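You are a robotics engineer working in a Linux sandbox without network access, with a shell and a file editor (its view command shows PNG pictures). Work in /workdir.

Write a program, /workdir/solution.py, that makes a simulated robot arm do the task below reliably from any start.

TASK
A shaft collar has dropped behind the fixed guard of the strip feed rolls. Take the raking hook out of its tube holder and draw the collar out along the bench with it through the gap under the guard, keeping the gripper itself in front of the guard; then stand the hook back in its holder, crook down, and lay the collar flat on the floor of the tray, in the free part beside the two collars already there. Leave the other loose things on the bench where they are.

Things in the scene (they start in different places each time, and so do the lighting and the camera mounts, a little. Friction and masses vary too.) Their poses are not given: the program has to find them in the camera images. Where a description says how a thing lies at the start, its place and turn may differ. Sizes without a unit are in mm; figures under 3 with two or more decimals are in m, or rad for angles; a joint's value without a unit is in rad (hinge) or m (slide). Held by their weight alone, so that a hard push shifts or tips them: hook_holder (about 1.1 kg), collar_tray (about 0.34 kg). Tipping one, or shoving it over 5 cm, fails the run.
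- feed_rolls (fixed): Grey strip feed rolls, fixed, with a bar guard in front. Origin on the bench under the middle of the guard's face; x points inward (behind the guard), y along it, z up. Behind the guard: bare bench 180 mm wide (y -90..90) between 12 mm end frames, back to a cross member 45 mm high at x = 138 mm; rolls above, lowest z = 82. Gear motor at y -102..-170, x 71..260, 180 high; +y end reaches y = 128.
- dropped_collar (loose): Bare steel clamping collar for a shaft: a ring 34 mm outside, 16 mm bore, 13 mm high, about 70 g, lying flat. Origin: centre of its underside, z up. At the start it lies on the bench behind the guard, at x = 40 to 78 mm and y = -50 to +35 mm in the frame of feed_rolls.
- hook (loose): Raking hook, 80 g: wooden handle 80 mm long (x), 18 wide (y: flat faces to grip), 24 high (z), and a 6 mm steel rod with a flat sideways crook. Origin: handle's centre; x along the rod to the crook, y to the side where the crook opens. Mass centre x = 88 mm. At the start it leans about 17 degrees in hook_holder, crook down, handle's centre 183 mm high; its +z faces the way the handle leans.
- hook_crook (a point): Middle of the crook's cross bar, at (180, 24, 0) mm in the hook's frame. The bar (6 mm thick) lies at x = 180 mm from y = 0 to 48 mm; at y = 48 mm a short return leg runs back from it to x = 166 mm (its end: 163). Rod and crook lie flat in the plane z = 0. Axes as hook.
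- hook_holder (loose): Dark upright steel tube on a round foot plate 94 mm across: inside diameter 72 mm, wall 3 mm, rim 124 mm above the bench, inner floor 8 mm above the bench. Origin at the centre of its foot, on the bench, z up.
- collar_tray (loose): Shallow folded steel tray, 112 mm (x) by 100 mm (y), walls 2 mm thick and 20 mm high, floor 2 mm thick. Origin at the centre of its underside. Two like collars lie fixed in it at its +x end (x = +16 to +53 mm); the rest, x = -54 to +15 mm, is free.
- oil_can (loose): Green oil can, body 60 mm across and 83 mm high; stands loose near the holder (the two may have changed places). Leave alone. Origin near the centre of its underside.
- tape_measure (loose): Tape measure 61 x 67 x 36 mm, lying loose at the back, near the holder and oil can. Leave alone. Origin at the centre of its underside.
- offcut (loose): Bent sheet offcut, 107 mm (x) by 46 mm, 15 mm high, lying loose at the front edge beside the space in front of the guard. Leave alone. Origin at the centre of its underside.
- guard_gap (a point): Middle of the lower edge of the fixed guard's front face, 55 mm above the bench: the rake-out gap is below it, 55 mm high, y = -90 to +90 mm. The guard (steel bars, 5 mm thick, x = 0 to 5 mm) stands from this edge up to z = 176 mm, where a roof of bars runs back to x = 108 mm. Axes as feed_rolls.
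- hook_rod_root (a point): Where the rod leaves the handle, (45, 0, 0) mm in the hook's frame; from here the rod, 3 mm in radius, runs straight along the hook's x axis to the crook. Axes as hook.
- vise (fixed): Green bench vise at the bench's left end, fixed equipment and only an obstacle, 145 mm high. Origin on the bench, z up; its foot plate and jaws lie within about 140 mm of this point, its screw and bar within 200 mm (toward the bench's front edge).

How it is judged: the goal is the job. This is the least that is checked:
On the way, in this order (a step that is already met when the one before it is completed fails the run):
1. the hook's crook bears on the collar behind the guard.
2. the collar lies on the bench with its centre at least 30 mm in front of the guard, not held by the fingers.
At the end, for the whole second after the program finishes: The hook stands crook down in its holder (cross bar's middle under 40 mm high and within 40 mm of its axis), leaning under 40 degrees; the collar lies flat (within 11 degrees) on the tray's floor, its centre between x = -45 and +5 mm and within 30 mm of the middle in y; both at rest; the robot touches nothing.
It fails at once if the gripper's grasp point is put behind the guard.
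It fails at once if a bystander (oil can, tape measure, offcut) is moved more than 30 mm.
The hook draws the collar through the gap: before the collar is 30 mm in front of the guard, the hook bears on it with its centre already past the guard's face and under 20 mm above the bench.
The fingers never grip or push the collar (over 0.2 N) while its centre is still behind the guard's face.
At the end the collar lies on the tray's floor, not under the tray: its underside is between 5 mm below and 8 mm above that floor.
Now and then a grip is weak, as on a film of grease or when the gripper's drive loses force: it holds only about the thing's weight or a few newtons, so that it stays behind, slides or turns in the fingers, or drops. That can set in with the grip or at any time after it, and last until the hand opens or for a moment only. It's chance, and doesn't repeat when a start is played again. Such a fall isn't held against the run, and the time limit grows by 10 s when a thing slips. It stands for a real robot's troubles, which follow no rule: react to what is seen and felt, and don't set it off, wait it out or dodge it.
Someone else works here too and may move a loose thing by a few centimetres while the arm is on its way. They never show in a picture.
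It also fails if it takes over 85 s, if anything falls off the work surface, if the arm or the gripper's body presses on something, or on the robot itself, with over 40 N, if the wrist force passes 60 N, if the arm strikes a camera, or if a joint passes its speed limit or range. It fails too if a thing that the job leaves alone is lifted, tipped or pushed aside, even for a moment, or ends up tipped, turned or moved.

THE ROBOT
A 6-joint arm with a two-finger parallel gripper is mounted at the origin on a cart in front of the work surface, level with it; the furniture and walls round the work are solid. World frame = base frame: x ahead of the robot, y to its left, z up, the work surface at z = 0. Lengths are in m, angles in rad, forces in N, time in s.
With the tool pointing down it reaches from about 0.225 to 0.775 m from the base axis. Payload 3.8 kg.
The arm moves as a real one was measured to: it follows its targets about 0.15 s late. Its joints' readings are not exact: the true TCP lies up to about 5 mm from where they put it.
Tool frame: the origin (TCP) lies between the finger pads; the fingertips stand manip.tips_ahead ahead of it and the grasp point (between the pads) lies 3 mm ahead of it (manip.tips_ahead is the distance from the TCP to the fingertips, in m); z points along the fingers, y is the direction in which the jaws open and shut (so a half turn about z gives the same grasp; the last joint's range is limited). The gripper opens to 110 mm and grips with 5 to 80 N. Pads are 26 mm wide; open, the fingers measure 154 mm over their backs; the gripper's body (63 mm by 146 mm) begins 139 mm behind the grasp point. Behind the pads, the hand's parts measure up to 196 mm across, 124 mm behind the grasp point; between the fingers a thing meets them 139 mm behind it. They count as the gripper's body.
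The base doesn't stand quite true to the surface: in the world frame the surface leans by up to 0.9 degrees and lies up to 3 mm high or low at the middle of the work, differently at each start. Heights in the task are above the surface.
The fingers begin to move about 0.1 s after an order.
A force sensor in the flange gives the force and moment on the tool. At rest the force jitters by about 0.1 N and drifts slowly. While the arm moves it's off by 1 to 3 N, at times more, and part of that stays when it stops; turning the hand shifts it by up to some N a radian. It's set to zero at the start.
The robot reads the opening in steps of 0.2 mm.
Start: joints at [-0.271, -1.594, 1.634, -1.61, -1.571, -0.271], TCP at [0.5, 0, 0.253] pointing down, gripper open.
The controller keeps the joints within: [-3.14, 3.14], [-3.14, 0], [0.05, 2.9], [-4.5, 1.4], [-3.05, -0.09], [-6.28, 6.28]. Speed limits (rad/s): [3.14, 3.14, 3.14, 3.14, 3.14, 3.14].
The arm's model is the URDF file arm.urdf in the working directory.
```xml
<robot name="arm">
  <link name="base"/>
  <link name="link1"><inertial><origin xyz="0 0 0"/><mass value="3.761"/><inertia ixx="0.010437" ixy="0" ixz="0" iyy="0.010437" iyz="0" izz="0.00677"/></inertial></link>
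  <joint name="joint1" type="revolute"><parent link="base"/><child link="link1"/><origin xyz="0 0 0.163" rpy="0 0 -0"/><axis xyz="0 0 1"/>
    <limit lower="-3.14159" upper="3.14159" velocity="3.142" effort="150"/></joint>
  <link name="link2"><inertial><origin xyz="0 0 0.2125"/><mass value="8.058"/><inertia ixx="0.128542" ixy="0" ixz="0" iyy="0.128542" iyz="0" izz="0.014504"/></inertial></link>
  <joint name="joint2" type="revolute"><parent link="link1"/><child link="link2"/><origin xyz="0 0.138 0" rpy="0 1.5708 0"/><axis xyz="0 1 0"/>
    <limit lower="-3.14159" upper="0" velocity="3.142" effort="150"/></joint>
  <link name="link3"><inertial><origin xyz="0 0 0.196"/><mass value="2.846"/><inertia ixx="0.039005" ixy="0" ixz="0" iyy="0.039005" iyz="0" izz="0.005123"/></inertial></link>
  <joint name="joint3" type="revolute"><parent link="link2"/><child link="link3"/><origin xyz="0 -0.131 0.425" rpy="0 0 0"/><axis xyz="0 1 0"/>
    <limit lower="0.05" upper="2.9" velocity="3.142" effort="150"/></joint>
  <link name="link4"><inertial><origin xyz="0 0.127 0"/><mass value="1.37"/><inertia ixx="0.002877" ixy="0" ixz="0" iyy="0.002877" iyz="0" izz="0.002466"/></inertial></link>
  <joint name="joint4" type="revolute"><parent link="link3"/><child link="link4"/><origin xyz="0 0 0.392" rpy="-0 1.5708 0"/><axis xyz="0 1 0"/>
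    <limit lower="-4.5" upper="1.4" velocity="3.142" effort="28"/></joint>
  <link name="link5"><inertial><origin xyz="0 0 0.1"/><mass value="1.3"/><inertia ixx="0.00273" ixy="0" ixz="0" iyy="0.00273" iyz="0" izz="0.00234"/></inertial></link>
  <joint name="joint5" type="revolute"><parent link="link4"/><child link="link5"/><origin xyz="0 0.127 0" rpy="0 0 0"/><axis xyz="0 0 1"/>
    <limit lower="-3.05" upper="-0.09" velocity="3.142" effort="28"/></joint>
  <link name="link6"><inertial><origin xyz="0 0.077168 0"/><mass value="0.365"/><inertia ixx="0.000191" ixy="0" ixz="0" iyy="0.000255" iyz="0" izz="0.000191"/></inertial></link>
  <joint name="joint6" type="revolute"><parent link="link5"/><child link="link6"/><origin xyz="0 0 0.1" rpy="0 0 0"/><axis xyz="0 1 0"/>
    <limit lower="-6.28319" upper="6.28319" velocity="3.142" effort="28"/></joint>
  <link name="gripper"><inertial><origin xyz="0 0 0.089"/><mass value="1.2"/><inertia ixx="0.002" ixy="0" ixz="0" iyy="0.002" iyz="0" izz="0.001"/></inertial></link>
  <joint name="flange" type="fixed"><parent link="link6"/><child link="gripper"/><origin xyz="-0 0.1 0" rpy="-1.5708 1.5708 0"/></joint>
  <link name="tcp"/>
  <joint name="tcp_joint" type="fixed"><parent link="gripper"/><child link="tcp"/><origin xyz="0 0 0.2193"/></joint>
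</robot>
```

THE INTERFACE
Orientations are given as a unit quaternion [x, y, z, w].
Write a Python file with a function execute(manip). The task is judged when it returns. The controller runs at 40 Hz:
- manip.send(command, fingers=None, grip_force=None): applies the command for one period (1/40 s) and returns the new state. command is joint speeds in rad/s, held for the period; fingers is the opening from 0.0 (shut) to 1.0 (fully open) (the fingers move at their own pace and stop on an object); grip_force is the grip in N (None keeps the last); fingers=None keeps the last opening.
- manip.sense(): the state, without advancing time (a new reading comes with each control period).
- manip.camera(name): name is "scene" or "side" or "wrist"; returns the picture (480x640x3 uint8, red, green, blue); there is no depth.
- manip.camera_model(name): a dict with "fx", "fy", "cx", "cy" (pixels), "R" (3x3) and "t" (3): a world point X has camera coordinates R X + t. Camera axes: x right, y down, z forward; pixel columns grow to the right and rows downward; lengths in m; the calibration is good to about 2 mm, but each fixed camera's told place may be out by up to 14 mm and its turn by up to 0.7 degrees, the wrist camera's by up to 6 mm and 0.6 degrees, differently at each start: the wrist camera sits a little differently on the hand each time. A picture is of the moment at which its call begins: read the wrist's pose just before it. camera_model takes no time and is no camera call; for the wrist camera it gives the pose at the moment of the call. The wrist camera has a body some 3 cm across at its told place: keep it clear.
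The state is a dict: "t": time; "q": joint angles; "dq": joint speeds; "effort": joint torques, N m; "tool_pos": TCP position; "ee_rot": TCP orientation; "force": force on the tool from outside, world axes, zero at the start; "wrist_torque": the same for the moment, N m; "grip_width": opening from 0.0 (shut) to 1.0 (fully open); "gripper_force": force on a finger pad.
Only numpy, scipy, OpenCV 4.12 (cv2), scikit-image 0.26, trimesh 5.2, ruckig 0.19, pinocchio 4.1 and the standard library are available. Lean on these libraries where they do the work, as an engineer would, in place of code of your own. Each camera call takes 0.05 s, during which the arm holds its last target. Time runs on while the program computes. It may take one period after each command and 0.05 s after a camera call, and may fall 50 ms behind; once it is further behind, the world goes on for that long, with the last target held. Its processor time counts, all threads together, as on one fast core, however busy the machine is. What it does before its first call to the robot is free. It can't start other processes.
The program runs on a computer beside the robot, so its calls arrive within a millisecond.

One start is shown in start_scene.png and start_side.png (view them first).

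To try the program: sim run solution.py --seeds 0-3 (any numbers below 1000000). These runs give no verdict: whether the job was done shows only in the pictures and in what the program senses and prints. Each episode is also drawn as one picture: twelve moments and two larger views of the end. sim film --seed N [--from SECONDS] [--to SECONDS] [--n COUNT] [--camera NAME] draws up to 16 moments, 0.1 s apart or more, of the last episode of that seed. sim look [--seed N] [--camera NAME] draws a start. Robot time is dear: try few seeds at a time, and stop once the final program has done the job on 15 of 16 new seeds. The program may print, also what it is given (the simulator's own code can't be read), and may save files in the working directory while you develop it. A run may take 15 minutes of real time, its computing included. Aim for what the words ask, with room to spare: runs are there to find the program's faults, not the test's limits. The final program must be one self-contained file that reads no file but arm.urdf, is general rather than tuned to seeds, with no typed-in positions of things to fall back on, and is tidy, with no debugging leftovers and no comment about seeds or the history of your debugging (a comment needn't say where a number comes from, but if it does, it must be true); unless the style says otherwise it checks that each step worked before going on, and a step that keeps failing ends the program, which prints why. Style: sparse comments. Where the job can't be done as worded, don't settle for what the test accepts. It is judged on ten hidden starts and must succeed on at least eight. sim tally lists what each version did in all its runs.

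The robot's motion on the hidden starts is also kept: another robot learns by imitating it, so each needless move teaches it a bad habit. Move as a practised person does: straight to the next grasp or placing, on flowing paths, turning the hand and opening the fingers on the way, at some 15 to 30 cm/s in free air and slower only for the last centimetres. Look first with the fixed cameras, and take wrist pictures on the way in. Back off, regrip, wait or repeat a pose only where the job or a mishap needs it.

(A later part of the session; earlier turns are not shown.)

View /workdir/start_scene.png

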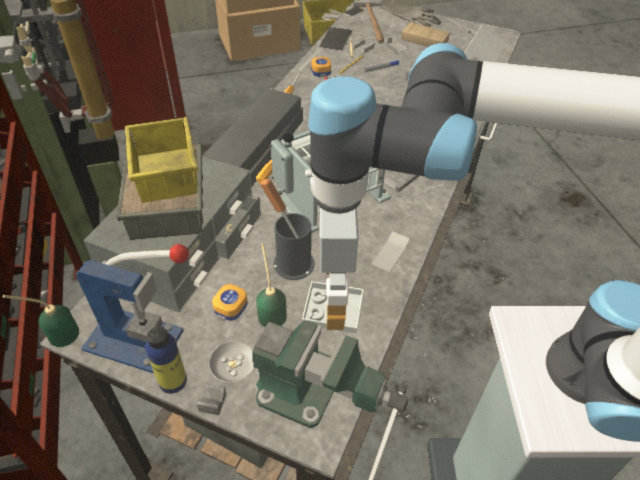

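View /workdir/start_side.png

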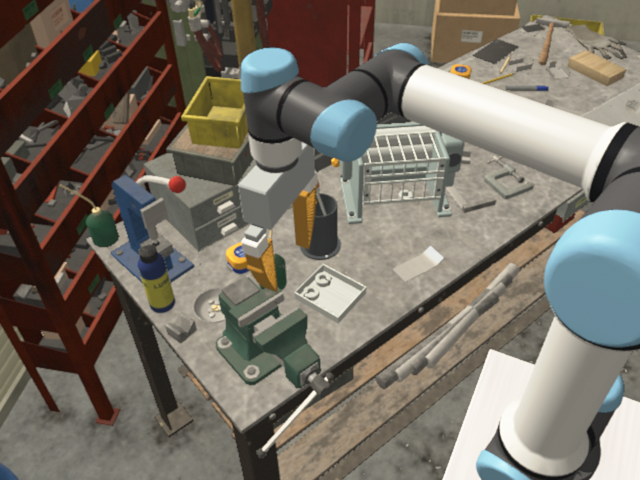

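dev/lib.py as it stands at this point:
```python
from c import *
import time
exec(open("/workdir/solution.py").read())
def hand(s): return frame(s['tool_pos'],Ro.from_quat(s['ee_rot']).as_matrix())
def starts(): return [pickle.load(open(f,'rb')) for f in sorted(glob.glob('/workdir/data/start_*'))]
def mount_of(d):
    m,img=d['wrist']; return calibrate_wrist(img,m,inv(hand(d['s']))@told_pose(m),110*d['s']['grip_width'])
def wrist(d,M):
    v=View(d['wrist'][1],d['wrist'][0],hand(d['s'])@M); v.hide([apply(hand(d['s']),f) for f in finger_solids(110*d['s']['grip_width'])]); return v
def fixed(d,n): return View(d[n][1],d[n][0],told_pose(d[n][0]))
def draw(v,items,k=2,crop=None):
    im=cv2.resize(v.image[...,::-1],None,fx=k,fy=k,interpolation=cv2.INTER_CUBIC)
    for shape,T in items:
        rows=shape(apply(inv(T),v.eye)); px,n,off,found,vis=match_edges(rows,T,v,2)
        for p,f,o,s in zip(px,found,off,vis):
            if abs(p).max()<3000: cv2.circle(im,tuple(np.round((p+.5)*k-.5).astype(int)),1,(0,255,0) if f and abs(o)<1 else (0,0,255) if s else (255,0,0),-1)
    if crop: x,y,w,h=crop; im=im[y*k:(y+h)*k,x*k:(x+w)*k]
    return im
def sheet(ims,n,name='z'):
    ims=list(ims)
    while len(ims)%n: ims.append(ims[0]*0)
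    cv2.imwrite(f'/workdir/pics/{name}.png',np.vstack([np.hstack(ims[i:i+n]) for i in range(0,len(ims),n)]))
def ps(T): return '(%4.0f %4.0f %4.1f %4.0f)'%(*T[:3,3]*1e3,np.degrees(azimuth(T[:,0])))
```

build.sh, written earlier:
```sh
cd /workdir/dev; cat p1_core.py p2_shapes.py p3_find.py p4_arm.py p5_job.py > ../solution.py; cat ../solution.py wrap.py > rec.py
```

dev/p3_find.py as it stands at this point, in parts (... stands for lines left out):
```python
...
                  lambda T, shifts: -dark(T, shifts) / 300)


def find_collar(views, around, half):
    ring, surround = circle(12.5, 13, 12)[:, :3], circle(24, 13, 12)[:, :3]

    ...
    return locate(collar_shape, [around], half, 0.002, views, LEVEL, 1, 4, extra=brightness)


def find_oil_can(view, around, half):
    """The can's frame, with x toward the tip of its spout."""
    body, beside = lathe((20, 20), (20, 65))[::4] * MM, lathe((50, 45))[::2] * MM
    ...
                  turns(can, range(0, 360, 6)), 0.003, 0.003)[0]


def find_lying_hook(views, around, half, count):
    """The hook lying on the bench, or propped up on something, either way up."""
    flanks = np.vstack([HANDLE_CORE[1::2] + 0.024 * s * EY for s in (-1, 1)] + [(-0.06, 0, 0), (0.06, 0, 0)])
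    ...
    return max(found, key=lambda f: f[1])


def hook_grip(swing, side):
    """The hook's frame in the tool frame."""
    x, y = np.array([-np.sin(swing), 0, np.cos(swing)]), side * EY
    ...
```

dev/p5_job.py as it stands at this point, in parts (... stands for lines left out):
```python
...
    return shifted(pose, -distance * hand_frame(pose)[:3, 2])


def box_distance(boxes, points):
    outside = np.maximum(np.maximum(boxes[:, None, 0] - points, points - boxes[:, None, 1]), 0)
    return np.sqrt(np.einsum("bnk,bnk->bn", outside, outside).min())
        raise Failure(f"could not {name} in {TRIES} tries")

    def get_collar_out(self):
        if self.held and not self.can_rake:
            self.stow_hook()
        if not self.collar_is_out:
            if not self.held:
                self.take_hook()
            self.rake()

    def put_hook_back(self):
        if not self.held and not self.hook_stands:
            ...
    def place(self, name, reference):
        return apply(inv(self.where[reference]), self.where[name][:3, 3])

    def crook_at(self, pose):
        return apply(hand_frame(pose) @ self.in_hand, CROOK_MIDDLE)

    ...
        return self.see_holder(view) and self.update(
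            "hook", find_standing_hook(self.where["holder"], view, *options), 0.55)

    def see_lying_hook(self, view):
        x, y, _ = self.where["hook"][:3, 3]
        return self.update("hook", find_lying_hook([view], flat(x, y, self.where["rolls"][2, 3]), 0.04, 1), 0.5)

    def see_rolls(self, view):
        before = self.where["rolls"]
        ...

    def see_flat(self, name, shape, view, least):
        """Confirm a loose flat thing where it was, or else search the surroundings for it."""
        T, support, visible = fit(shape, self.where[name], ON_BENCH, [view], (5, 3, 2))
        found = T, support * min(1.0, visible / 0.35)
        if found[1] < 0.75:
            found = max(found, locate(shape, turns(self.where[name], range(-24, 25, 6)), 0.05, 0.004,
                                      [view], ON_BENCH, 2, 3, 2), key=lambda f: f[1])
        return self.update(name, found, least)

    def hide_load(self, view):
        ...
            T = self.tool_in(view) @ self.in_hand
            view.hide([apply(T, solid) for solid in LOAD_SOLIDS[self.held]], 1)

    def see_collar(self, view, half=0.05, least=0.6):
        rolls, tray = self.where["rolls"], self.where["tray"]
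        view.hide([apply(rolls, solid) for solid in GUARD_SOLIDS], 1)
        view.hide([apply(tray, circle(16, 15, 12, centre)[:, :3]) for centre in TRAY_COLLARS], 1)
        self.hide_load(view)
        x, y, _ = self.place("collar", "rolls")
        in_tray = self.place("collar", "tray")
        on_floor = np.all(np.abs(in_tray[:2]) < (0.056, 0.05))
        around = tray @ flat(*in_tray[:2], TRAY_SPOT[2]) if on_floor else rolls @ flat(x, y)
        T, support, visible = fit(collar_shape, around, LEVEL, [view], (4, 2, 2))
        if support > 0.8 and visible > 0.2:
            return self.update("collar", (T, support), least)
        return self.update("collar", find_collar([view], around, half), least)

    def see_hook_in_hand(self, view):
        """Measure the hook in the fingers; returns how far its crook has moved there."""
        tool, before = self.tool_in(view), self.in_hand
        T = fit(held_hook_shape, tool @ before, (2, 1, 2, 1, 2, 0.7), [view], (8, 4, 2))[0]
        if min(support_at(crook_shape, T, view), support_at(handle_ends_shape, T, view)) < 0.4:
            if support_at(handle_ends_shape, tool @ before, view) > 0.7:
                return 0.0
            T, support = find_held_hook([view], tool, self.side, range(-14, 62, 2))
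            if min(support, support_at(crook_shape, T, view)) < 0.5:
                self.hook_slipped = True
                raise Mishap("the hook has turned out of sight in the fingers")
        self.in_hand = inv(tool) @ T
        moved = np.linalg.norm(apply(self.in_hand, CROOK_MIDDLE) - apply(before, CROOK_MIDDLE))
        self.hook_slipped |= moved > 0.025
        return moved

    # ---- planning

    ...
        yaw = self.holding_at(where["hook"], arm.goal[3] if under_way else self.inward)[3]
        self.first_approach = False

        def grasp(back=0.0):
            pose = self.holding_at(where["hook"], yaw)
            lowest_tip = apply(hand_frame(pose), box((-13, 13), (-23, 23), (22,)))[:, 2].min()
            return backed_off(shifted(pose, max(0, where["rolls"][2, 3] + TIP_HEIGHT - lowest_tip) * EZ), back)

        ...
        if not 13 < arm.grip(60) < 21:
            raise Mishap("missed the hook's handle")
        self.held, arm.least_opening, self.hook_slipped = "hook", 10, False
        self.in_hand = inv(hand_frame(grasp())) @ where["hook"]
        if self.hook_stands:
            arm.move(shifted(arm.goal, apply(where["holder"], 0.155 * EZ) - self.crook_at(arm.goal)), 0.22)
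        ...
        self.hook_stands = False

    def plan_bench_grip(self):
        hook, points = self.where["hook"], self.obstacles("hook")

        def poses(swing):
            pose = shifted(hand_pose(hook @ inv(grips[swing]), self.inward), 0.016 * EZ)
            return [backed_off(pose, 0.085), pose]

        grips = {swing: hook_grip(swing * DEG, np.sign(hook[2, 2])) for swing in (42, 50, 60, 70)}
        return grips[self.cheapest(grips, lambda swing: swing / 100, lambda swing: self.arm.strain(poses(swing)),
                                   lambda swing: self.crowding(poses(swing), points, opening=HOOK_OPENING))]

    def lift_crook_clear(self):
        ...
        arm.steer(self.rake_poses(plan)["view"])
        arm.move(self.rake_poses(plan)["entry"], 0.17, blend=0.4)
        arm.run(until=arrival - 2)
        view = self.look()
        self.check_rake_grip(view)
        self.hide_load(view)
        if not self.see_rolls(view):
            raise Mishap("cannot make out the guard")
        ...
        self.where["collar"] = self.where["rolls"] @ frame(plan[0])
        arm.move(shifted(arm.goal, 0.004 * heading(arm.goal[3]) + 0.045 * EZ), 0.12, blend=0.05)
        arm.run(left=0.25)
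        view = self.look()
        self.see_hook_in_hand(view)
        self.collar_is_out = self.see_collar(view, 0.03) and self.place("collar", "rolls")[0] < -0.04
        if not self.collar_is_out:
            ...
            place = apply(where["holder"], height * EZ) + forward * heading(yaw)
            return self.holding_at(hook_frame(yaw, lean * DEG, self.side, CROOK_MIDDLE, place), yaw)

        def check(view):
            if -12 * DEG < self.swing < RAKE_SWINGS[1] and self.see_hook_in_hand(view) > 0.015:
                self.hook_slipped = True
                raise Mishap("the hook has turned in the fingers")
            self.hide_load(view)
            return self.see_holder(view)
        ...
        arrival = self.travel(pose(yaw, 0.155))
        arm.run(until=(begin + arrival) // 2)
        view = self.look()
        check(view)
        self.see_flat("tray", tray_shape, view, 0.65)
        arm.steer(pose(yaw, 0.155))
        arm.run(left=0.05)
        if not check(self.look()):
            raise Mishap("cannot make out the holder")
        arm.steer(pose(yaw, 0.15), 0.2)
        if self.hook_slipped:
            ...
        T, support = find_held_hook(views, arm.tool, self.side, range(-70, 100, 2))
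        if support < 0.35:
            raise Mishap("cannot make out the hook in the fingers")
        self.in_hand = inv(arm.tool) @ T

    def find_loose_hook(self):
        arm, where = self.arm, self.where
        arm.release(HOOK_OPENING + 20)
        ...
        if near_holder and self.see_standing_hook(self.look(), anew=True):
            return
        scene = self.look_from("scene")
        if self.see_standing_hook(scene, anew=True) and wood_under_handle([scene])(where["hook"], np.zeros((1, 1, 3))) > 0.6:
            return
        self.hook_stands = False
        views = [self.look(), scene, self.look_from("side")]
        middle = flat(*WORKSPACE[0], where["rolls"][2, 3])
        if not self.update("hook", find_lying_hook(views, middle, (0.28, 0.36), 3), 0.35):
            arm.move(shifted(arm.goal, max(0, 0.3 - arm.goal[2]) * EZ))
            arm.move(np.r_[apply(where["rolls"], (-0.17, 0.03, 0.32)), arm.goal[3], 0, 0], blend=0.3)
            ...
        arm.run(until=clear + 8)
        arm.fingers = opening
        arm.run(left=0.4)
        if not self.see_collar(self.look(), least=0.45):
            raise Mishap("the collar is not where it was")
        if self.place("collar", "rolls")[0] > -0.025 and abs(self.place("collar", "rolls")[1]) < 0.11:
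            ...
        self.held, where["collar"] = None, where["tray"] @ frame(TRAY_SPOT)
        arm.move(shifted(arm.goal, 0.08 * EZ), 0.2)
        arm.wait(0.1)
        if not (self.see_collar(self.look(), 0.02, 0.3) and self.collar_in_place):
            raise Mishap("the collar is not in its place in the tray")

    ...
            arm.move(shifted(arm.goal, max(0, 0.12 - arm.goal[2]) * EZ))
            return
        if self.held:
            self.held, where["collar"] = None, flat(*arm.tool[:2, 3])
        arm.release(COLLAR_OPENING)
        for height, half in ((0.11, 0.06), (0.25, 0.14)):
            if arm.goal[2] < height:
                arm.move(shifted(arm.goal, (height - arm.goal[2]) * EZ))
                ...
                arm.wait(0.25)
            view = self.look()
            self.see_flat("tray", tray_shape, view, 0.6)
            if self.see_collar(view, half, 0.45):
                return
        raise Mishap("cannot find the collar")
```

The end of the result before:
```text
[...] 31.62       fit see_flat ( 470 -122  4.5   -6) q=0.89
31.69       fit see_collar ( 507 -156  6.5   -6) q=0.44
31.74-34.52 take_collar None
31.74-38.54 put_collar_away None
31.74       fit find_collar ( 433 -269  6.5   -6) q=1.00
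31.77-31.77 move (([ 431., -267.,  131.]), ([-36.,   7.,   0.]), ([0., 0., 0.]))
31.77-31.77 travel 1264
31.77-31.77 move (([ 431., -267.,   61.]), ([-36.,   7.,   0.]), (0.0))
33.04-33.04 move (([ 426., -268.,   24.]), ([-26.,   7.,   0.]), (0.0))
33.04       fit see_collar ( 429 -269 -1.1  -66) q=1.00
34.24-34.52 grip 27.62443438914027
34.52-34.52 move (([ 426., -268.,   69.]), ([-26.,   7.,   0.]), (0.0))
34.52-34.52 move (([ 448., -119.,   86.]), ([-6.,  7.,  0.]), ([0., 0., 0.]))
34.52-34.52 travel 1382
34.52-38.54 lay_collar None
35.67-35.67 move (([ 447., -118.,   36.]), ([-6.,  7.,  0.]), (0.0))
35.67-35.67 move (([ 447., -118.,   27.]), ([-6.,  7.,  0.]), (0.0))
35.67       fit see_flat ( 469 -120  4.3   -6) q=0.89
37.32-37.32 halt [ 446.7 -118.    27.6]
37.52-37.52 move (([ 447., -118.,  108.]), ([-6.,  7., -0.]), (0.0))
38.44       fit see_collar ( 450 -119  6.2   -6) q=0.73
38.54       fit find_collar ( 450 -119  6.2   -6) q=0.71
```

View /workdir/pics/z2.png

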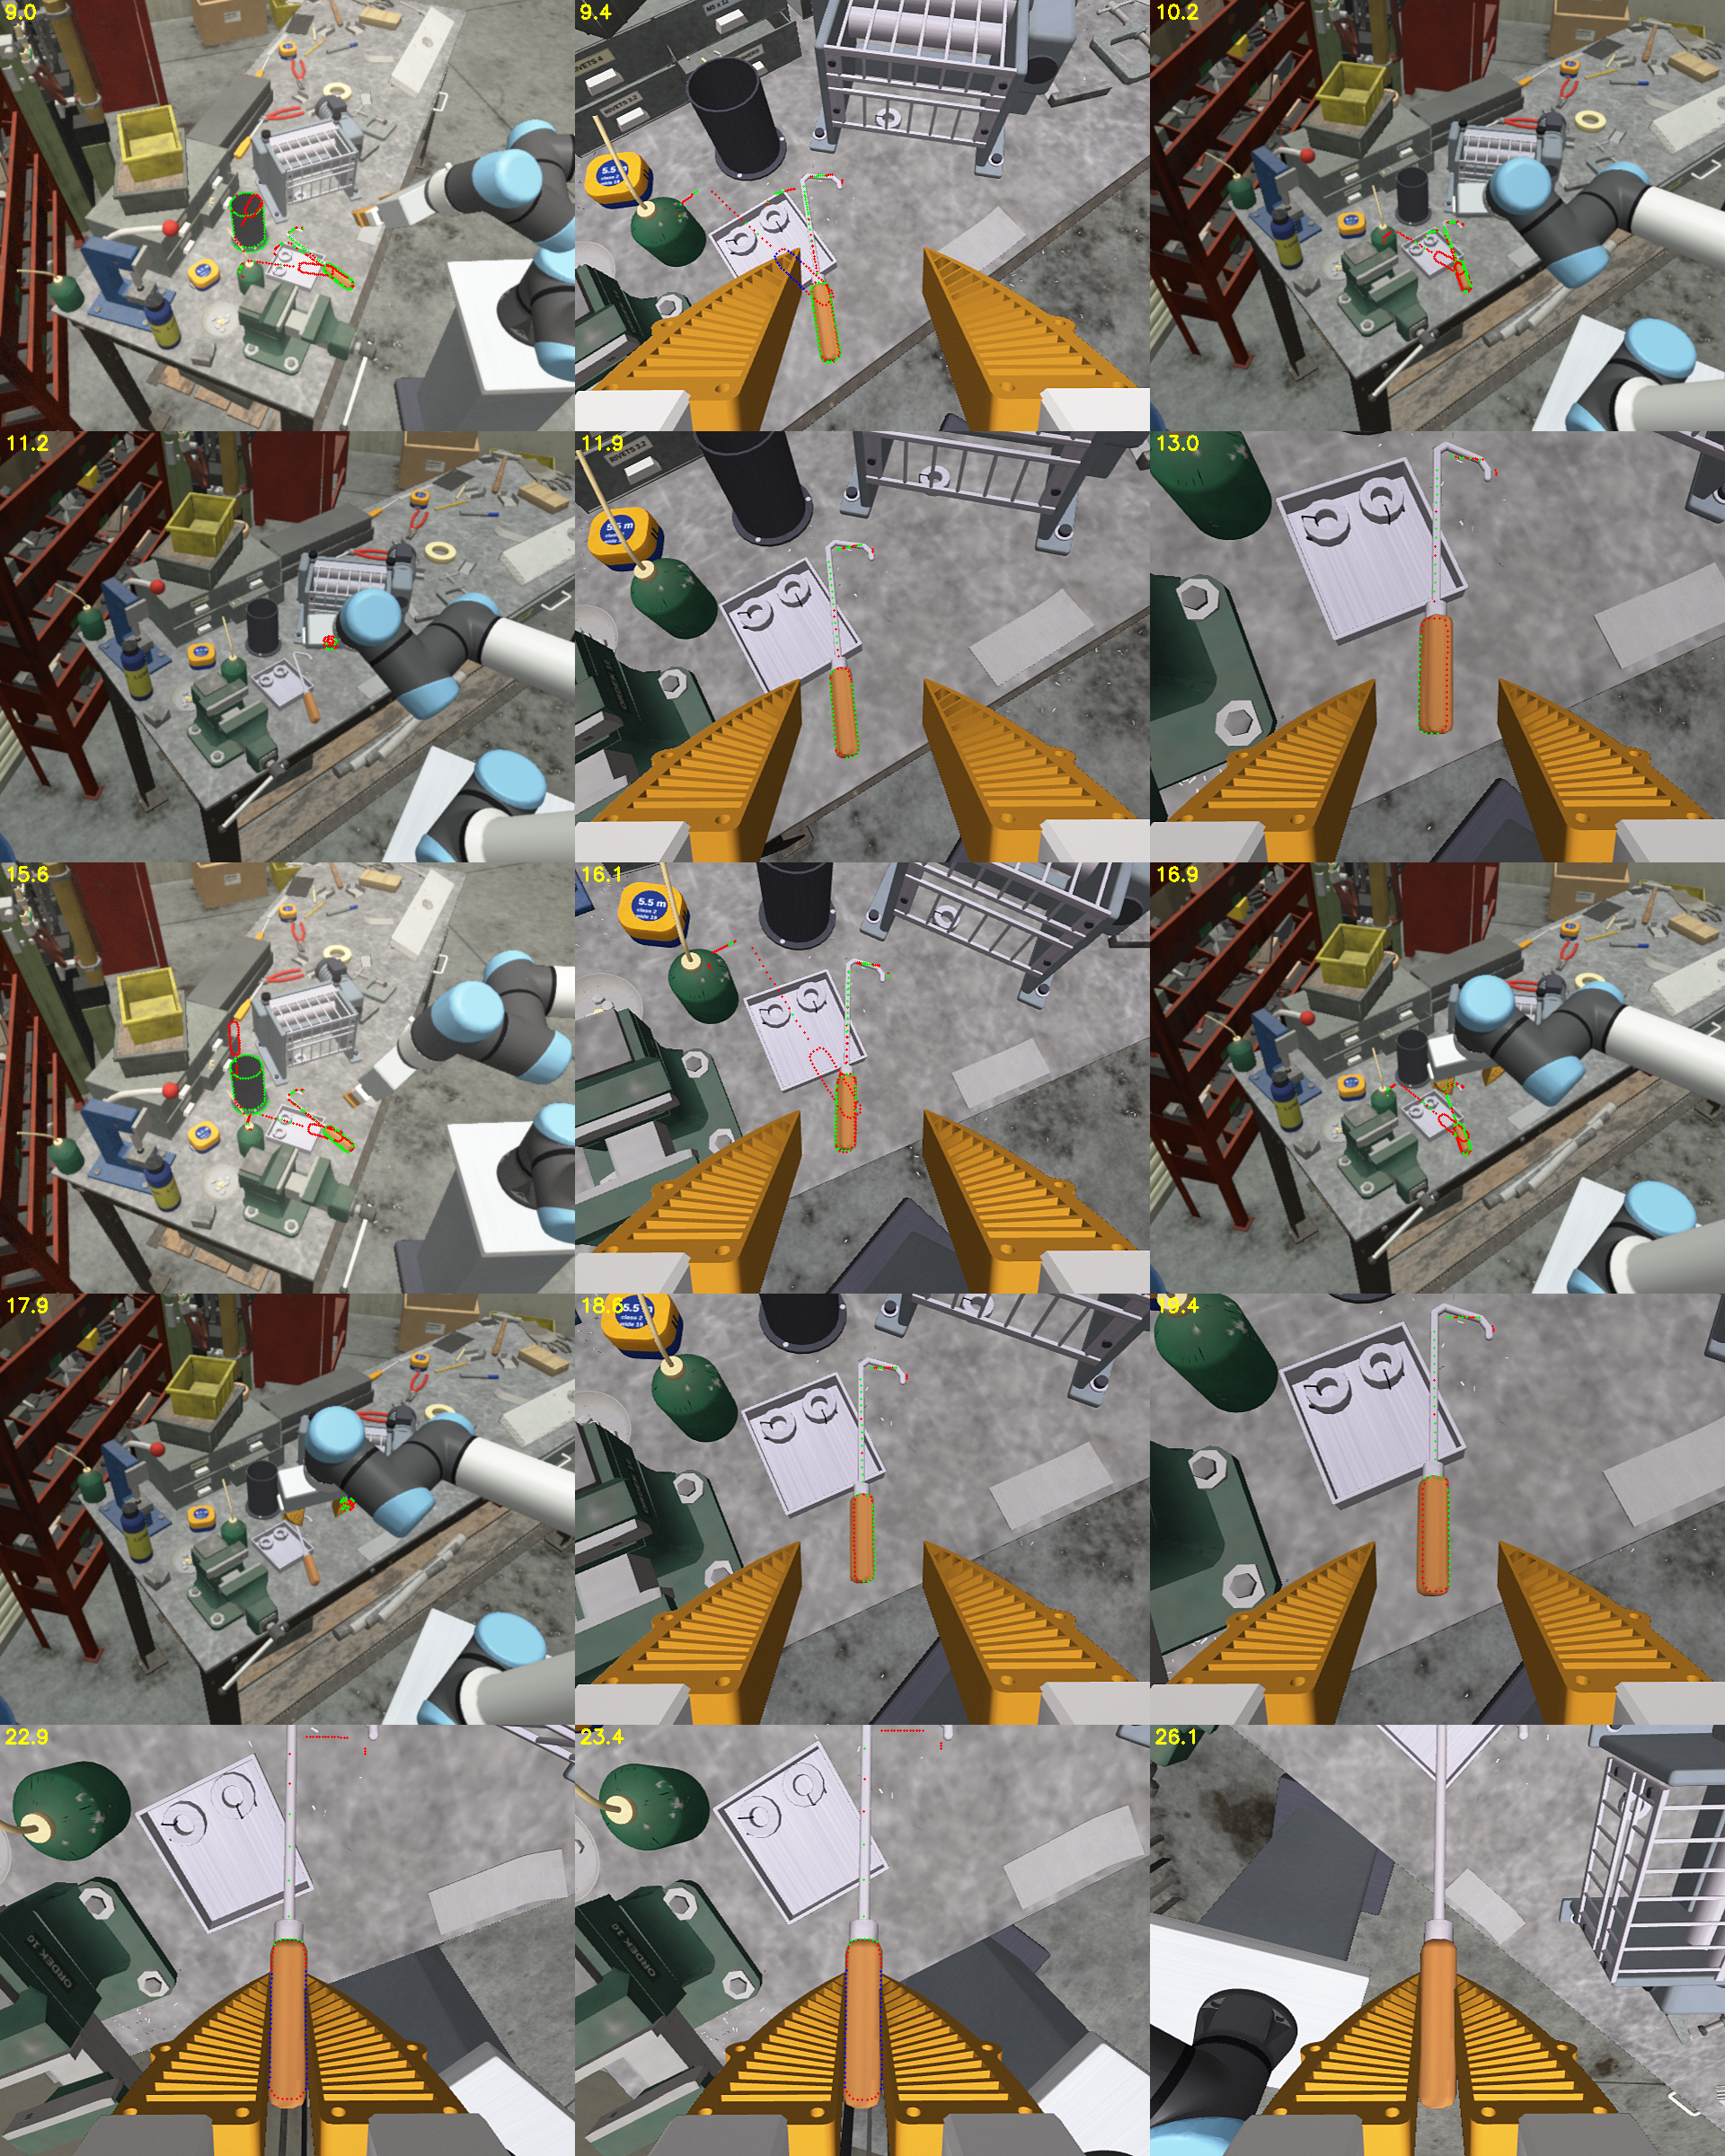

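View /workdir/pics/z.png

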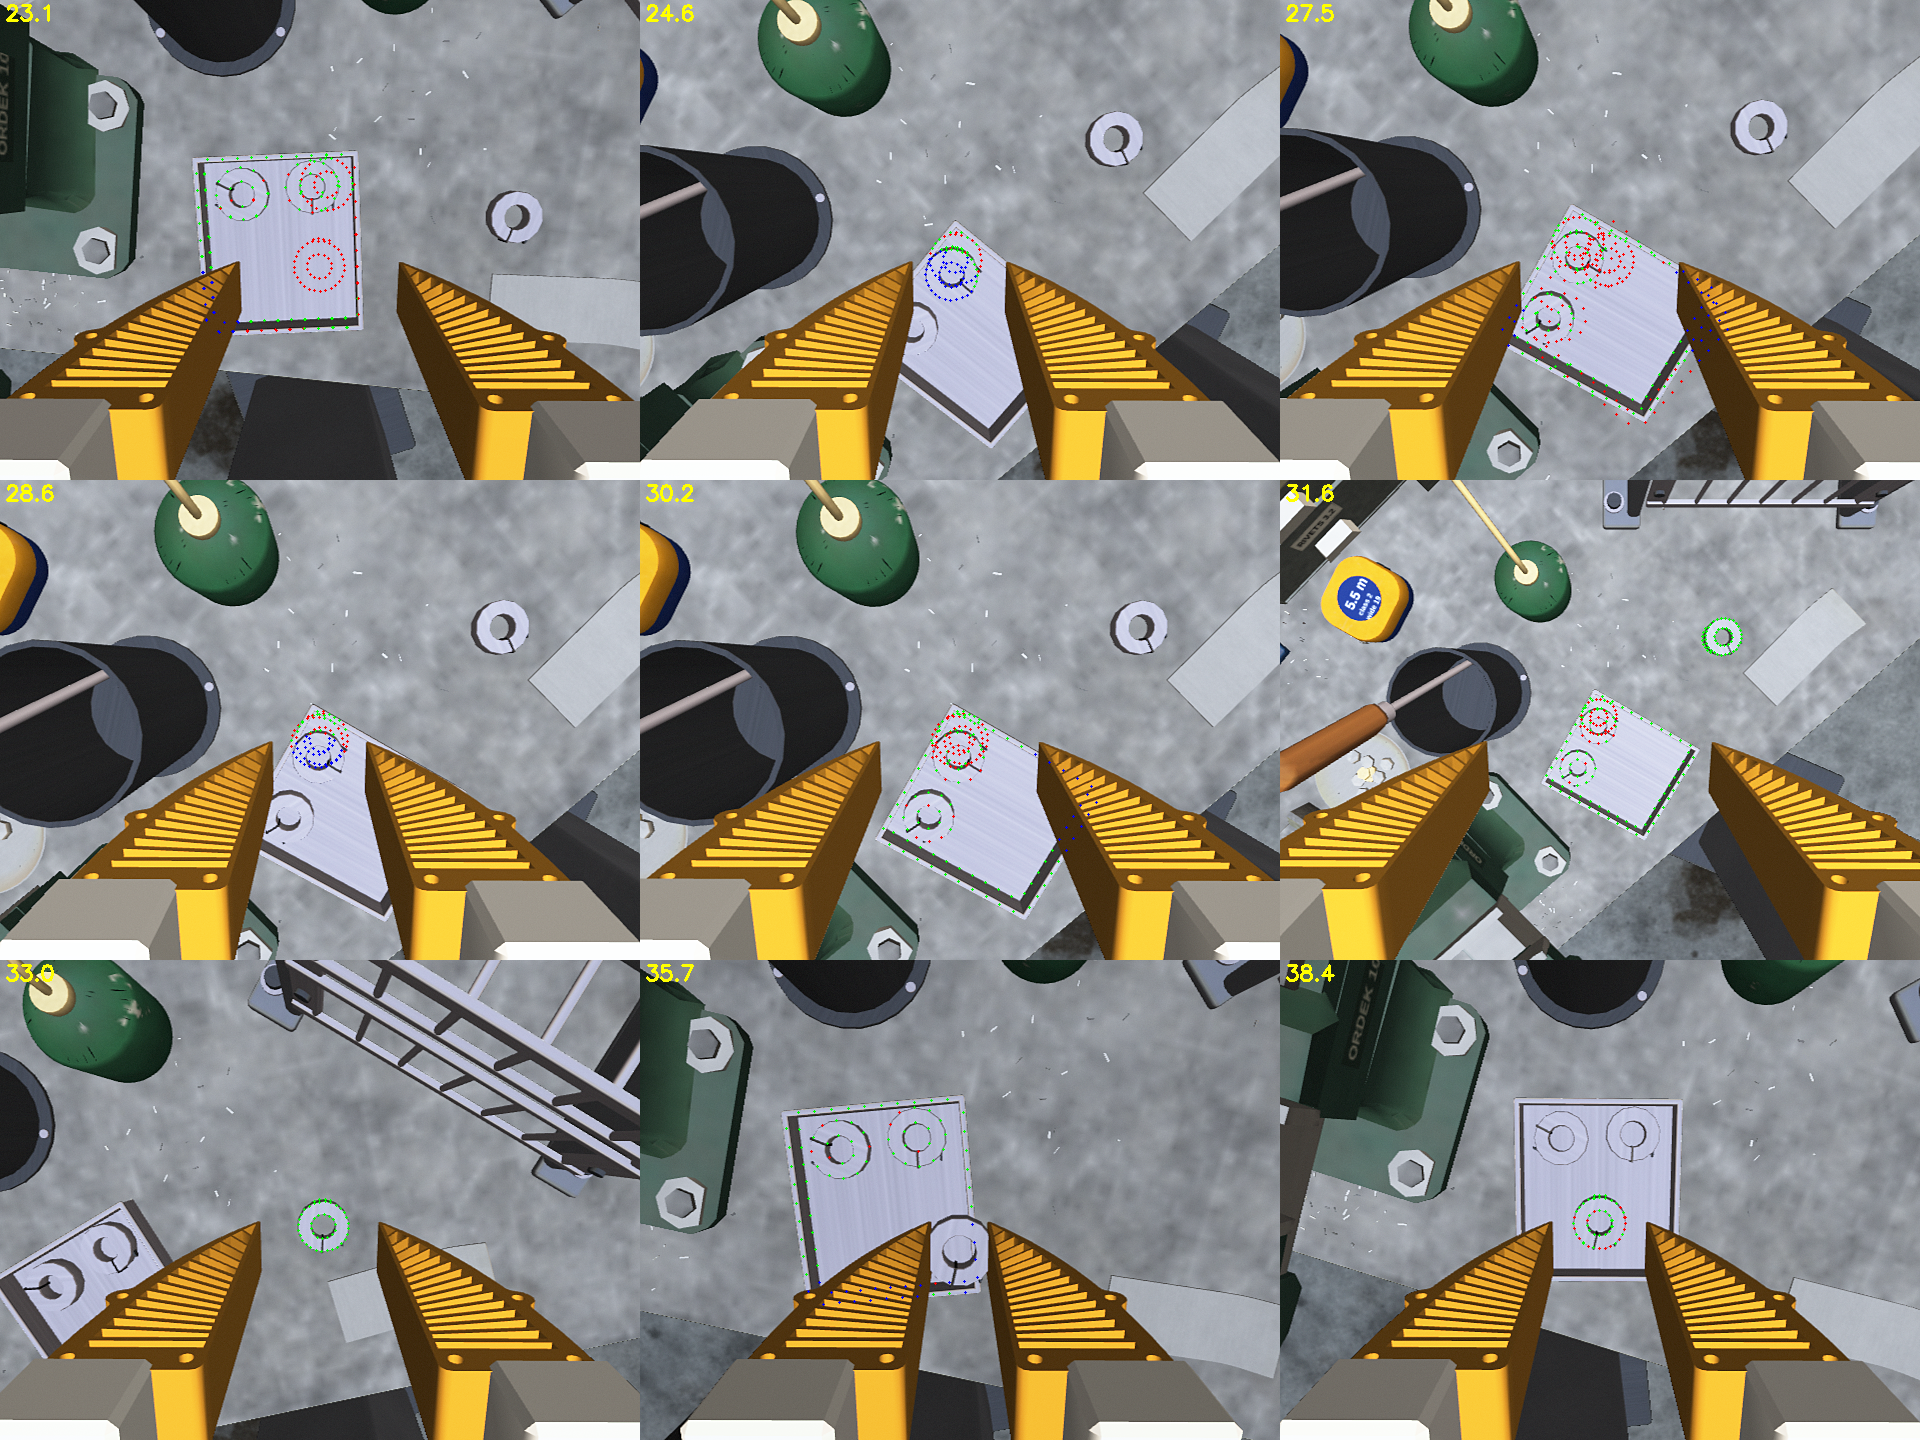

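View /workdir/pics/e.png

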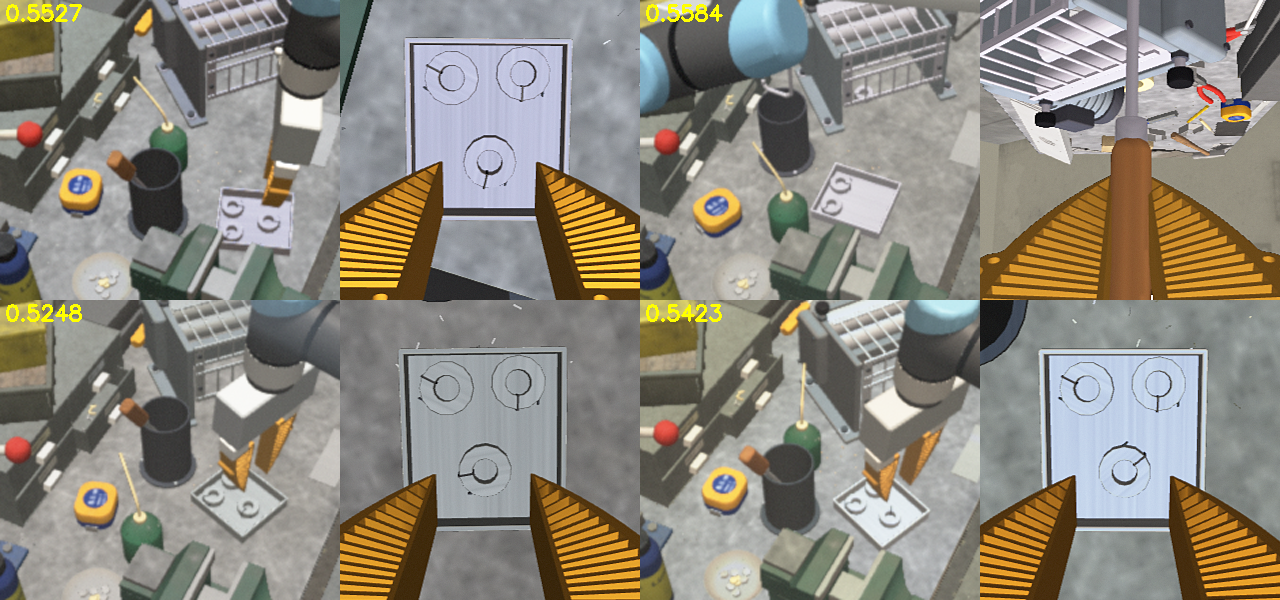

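```bash
cd /workdir/dev; python - <<'E'
s=open('p3_find.py').read()
i=s.index('def find_collar'); j=s.index('def find_oil_can')
s=s[:i]+'''def find_collar(views, around, half, others=()):
    """The collar near a place; `others` are the centres of like collars, not to be taken for it."""
    ring, surround = circle(12.5, 13, 12)[:, :3], circle(24, 13, 12)[:, :3]

    def likeness(T, shifts):
        def mean(view, points):
            clear = lookup(view.blind, view, apply(T, points), shifts) == 0
            return (lookup(view.grey, view, apply(T, points), shifts) * clear).sum(-1) / np.maximum(clear.sum(-1), 1)

        brighter = sum((mean(view, ring) - mean(view, surround)).clip(-30, 30) for view in views) / len(views)
        return brighter / 300 - sum(np.linalg.norm((T[:3, 3] + shifts - other)[..., :2], axis=-1) < 0.027
                                    for other in others)

    return locate(collar_shape, [around], half, 0.002, views, LEVEL, 1, 4, extra=likeness)


'''+s[j:]
i=s.index('def find_lying_hook'); j=s.index('def hook_grip')
s=s[:i]+'''def refine_lying_hook(views, poses, half):
    return locate(hook_shape, poses, half, 0.004, views, (10, 10, 6, 12, 5, 6), 2, 4, 2, wood_under_handle(views))


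def find_lying_hook(views, around, half):
    """The hook lying on the bench, or propped up on something, either way up."""
    flanks = np.vstack([HANDLE_CORE[1::2] + 0.024 * s * EY for s in (-1, 1)] + [(-0.06, 0, 0), (0.06, 0, 0)])

    def wood(T, shifts):
        return wood_under_handle(views)(T, shifts) - 1.5 * sum(
            mean_under(view.wood, view, flanks)(T, shifts) for view in views) / len(views)

    level = [T for z in (0.012, 0.035) for T in turns(frame(z * EZ) @ around, range(0, 180, 15))]
    best = None, 0.0
    for handle in search(wood, level, half, 0.008, 3):
        poses = [hook_frame(azimuth(handle[:, 0]) + (flip + turn) * DEG, swing * DEG, side, (0, 0, 0), handle[:3, 3])
                 for side in (-1, 1) for flip in (0, 180) for swing in (78, 87, 96) for turn in range(-12, 13, 4)]
        T = refine_lying_hook(views, poses, 0.012)[0]
        twisted = [frame(z * EZ) @ T @ frame(rotation=pin.exp3(twist * DEG * EX))
                   for z in (-0.012, -0.006, 0, 0.006) for twist in range(-45, 46, 15)]
        best = max(best, refine_lying_hook(views, twisted, 0.012), key=lambda found: found[1])
        if best[1] > 0.55:
            break
    return best


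'''+s[j:]
open('p3_find.py','w').write(s)

s=open('p5_job.py').read()
def rep(a,b):
    global s
    assert s.count(a)==1,(a,s.count(a)); s=s.replace(a,b)
rep('''        if self.held and not self.can_rake:
            self.stow_hook()
        if not self.collar_is_out:
            if not self.held:
                self.take_hook()
            self.rake()
''','''        while not self.collar_is_out:
            if not self.held:
                self.take_hook()
            if self.can_rake:
                self.rake()
            else:
                self.stow_hook()
''')
rep("TRIES = 5","TRIES = 6")
rep('''        x, y, _ = self.where["hook"][:3, 3]
        return self.update("hook", find_lying_hook([view], flat(x, y, self.where["rolls"][2, 3]), 0.04, 1), 0.5)
''','''        return self.update("hook", refine_lying_hook([view], turns(self.where["hook"], range(-8, 9, 2)), 0.04), 0.45)
''')
rep('''        T, support, visible = fit(shape, self.where[name], ON_BENCH, [view], (5, 3, 2))
        found = T, support * min(1.0, visible / 0.35)
        if found[1] < 0.75:
            found = max(found, locate(shape, turns(self.where[name], range(-24, 25, 6)), 0.05, 0.004,
                                      [view], ON_BENCH, 2, 3, 2), key=lambda f: f[1])
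''','''        before, spread = self.where[name], (15, 15, 1, 0.3, 0.3, 8)
        before = flat(*self.on_bench(before[:3, 3]), azimuth(before[:, 0]))
        T, support, visible = fit(shape, before, spread, [view], (5, 3, 2))
        found = T, support * min(1.0, visible / 0.35)
        if found[1] < 0.75:
            found = max(found, locate(shape, turns(before, range(-24, 25, 6)), 0.05, 0.004, [view], spread, 2, 3, 2),
                        key=lambda f: f[1])
''')
rep('''    def crook_at(''','''    def on_bench(self, point):
        rolls = self.where["rolls"]
        return apply(rolls, apply(inv(rolls), point) * [1, 1, 0])

    def crook_at(''')
i=s.index('    def see_collar'); j=s.index('    def see_hook_in_hand')
s=s[:i]+'''    def see_collar(self, view, half=0.05, least=0.6):
        """Confirm the collar where it was, or else search the surroundings for it."""
        rolls, tray = self.where["rolls"], self.where["tray"]
        view.hide([apply(rolls, solid) for solid in GUARD_SOLIDS], 1)
        self.hide_load(view)

        def in_tray(T):
            return np.all(np.abs(apply(inv(tray), T[:3, 3])[:2]) < (0.045, 0.04))

        def settled(T):
            x, y, z = self.on_bench(T[:3, 3])
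            return flat(x, y, tray[2, 3] + TRAY_SPOT[2] if in_tray(T) else z)

        T, support, visible = fit(collar_shape, settled(self.where["collar"]), LEVEL, [view], (4, 2, 2))
        if support < 0.8 or visible < 0.2:
            others = apply(tray, [(x * MM, y * MM, 0) for x, y in TRAY_COLLARS])
            T, support = find_collar([view], settled(self.where["collar"]), half, others)
        # Steel on steel shows few edges.
        return self.update("collar", (T, support), 0.35 if in_tray(T) else least)

'''+s[j:]
rep('''            if min(support, support_at(crook_shape, T, view)) < 0.5:
                self.hook_slipped = True
''','''            if min(support, support_at(crook_shape, T, view)) < 0.5:
''')
rep('''        self.in_hand = inv(tool) @ T
        moved = np.linalg.norm(apply(self.in_hand, CROOK_MIDDLE) - apply(before, CROOK_MIDDLE))
        self.hook_slipped |= moved > 0.025
        return moved
''','''        return self.note_hook_in_hand(inv(tool) @ T)

    def note_hook_in_hand(self, T):
        swing, before, self.in_hand = self.swing, self.in_hand, T
        self.hook_slipped |= self.swing < swing - 7 * DEG
        return np.linalg.norm(apply(T, CROOK_MIDDLE) - apply(before, CROOK_MIDDLE))
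''')
rep('''        self.in_hand = inv(arm.tool) @ T

    def find_loose''','''        self.note_hook_in_hand(inv(arm.tool) @ T)

    def find_loose''')
rep('''        def grasp(back=0.0):
            pose = self.holding_at(where["hook"], yaw)
''','''        def handle():
            return where["hook"] if self.hook_stands else untwisted(where["hook"])

        def grasp(back=0.0):
            pose = self.holding_at(handle(), yaw)
''')
rep('''self.in_hand = inv(hand_frame(grasp())) @ where["hook"]''','''self.in_hand = inv(hand_frame(grasp())) @ handle()''')
rep('''        hook, points = self.where["hook"], self.obstacles("hook")''','''        hook, points = untwisted(self.where["hook"]), self.obstacles("hook")''')
rep('''        return grips[self.cheapest(grips, lambda swing: swing / 100, lambda swing: self.arm.strain(poses(swing)),
''','''        return grips[self.cheapest(grips, lambda swing: swing / 100 + (swing * DEG > RAKE_SWINGS[1]),
                                   lambda swing: self.arm.strain(poses(swing)),
''')
rep("for swing in (42, 50, 60, 70)","for swing in (40, 46, 52, 60, 70)")
rep('''def box_distance''','''def untwisted(hook):
    """A lying hook as it will be once the pads have rolled its handle upright."""
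    return hook_frame(azimuth(hook[:, 0]), np.arccos(-hook[2, 0]), np.sign(hook[2, 2]), (0, 0, 0), hook[:3, 3])


def box_distance''')
rep('''        check(view)
        self.see_flat''','''        seen = check(view)
        self.see_flat''')
rep('''        if not check(self.look()):
''','''        if not (check(self.look()) or seen or self.see_holder(self.look_from("scene"))):
''')
rep('''            if -12 * DEG < self.swing < RAKE_SWINGS[1] and self.see_hook_in_hand(view) > 0.015:
                self.hook_slipped = True
''','''            if -12 * DEG < self.swing < RAKE_SWINGS[1] and self.see_hook_in_hand(view) > 0.02:
''')
rep('''        if self.see_standing_hook(scene, anew=True) and wood_under_handle([scene])(where["hook"], np.zeros((1, 1, 3))) > 0.6:
            return
''','''        if self.handle_shows_over_holder(scene) and self.see_standing_hook(scene, anew=True):
            return
''')
rep('''        view = self.look()
        if mean_under(view.wood, view, HANDLE_CORE)(where["hook"], grid((0, 0), 0.04, 0.004)).max() < 0.6:
''','''        if not self.handle_shows_over_holder(self.look()):
''')
rep('''    def see_lying_hook''','''    def handle_shows_over_holder(self, view):
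        upright = self.where["holder"] @ frame(0.175 * EZ, pin.exp3(np.pi / 2 * EY))
        return mean_under(view.wood, view, HANDLE_CORE[2:6])(upright, grid((0, 0), 0.07, 0.004)).max() > 0.7

    def see_lying_hook''')
rep("find_lying_hook(views, middle, (0.28, 0.36), 3)","find_lying_hook(views, middle, (0.28, 0.36))")
rep("self.see_collar(self.look(), least=0.45)","self.see_collar(self.look(), least=0.55)")
rep("self.see_collar(self.look(), 0.02, 0.3)","self.see_collar(self.look(), 0.02)")
rep('''            self.held, where["collar"] = None, flat(*arm.tool[:2, 3])
''','''            self.held, where["collar"] = None, frame((where["collar"][:3, 3] + arm.goal[:3]) / 2)
''')
rep("((0.11, 0.06), (0.25, 0.14))","((0.11, 0.12), (0.25, 0.2))")
rep("self.see_collar(view, half, 0.45)","self.see_collar(view, half, 0.7)")
open('p5_job.py','w').write(s)
E
sh build.sh; cat > t7.py <<'E'
from lib import *
L=pickle.load(open('/workdir/data/run_0.5584.pkl','rb')); o=[]; T=None; last=None
for t,c,_,q,vs in L['fits']:
    if c=='find_lying_hook':
        if last is vs[0][0]: continue
        last=vs[0][0]; views=[View(im,m,pose,b) for im,m,pose,b,r in vs]; t0=time.time()
        T,q=find_lying_hook(views,flat(*WORKSPACE[0],.001),(.28,.36)) if len(vs)>1 else refine_lying_hook(views,turns(T,range(-8,9,2)),.04)
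        print(t,len(vs),ps(T),np.round(T[2,:3],2),round(q,2),round(time.time()-t0,2)); o.append(draw(views[0],[(hook_shape,T)],1))
sheet(o,3)
E
OMP_NUM_THREADS=1 python t7.py
```

View /workdir/pics/z.png

```text
10.225 3 ( 421 -115 28.3  -48) [ 0.01 -0.39 -0.92] 0.8 0.86
12.15 1 ( 422 -115 24.2  -48) [ 0.02 -0.36 -0.93] 0.91 0.06
13.25 1 ( 422 -114 25.9  -48) [ 0.02 -0.41 -0.91] 0.91 0.07
16.875 3 ( 422 -114 30.0  -48) [ 0.   -0.4  -0.92] 0.79 0.65
18.8 1 ( 422 -114 25.1  -48) [ 0.02 -0.4  -0.92] 0.93 0.06
19.675 1 ( 423 -114 23.3  -48) [ 0.03 -0.39 -0.92] 0.93 0.06
```

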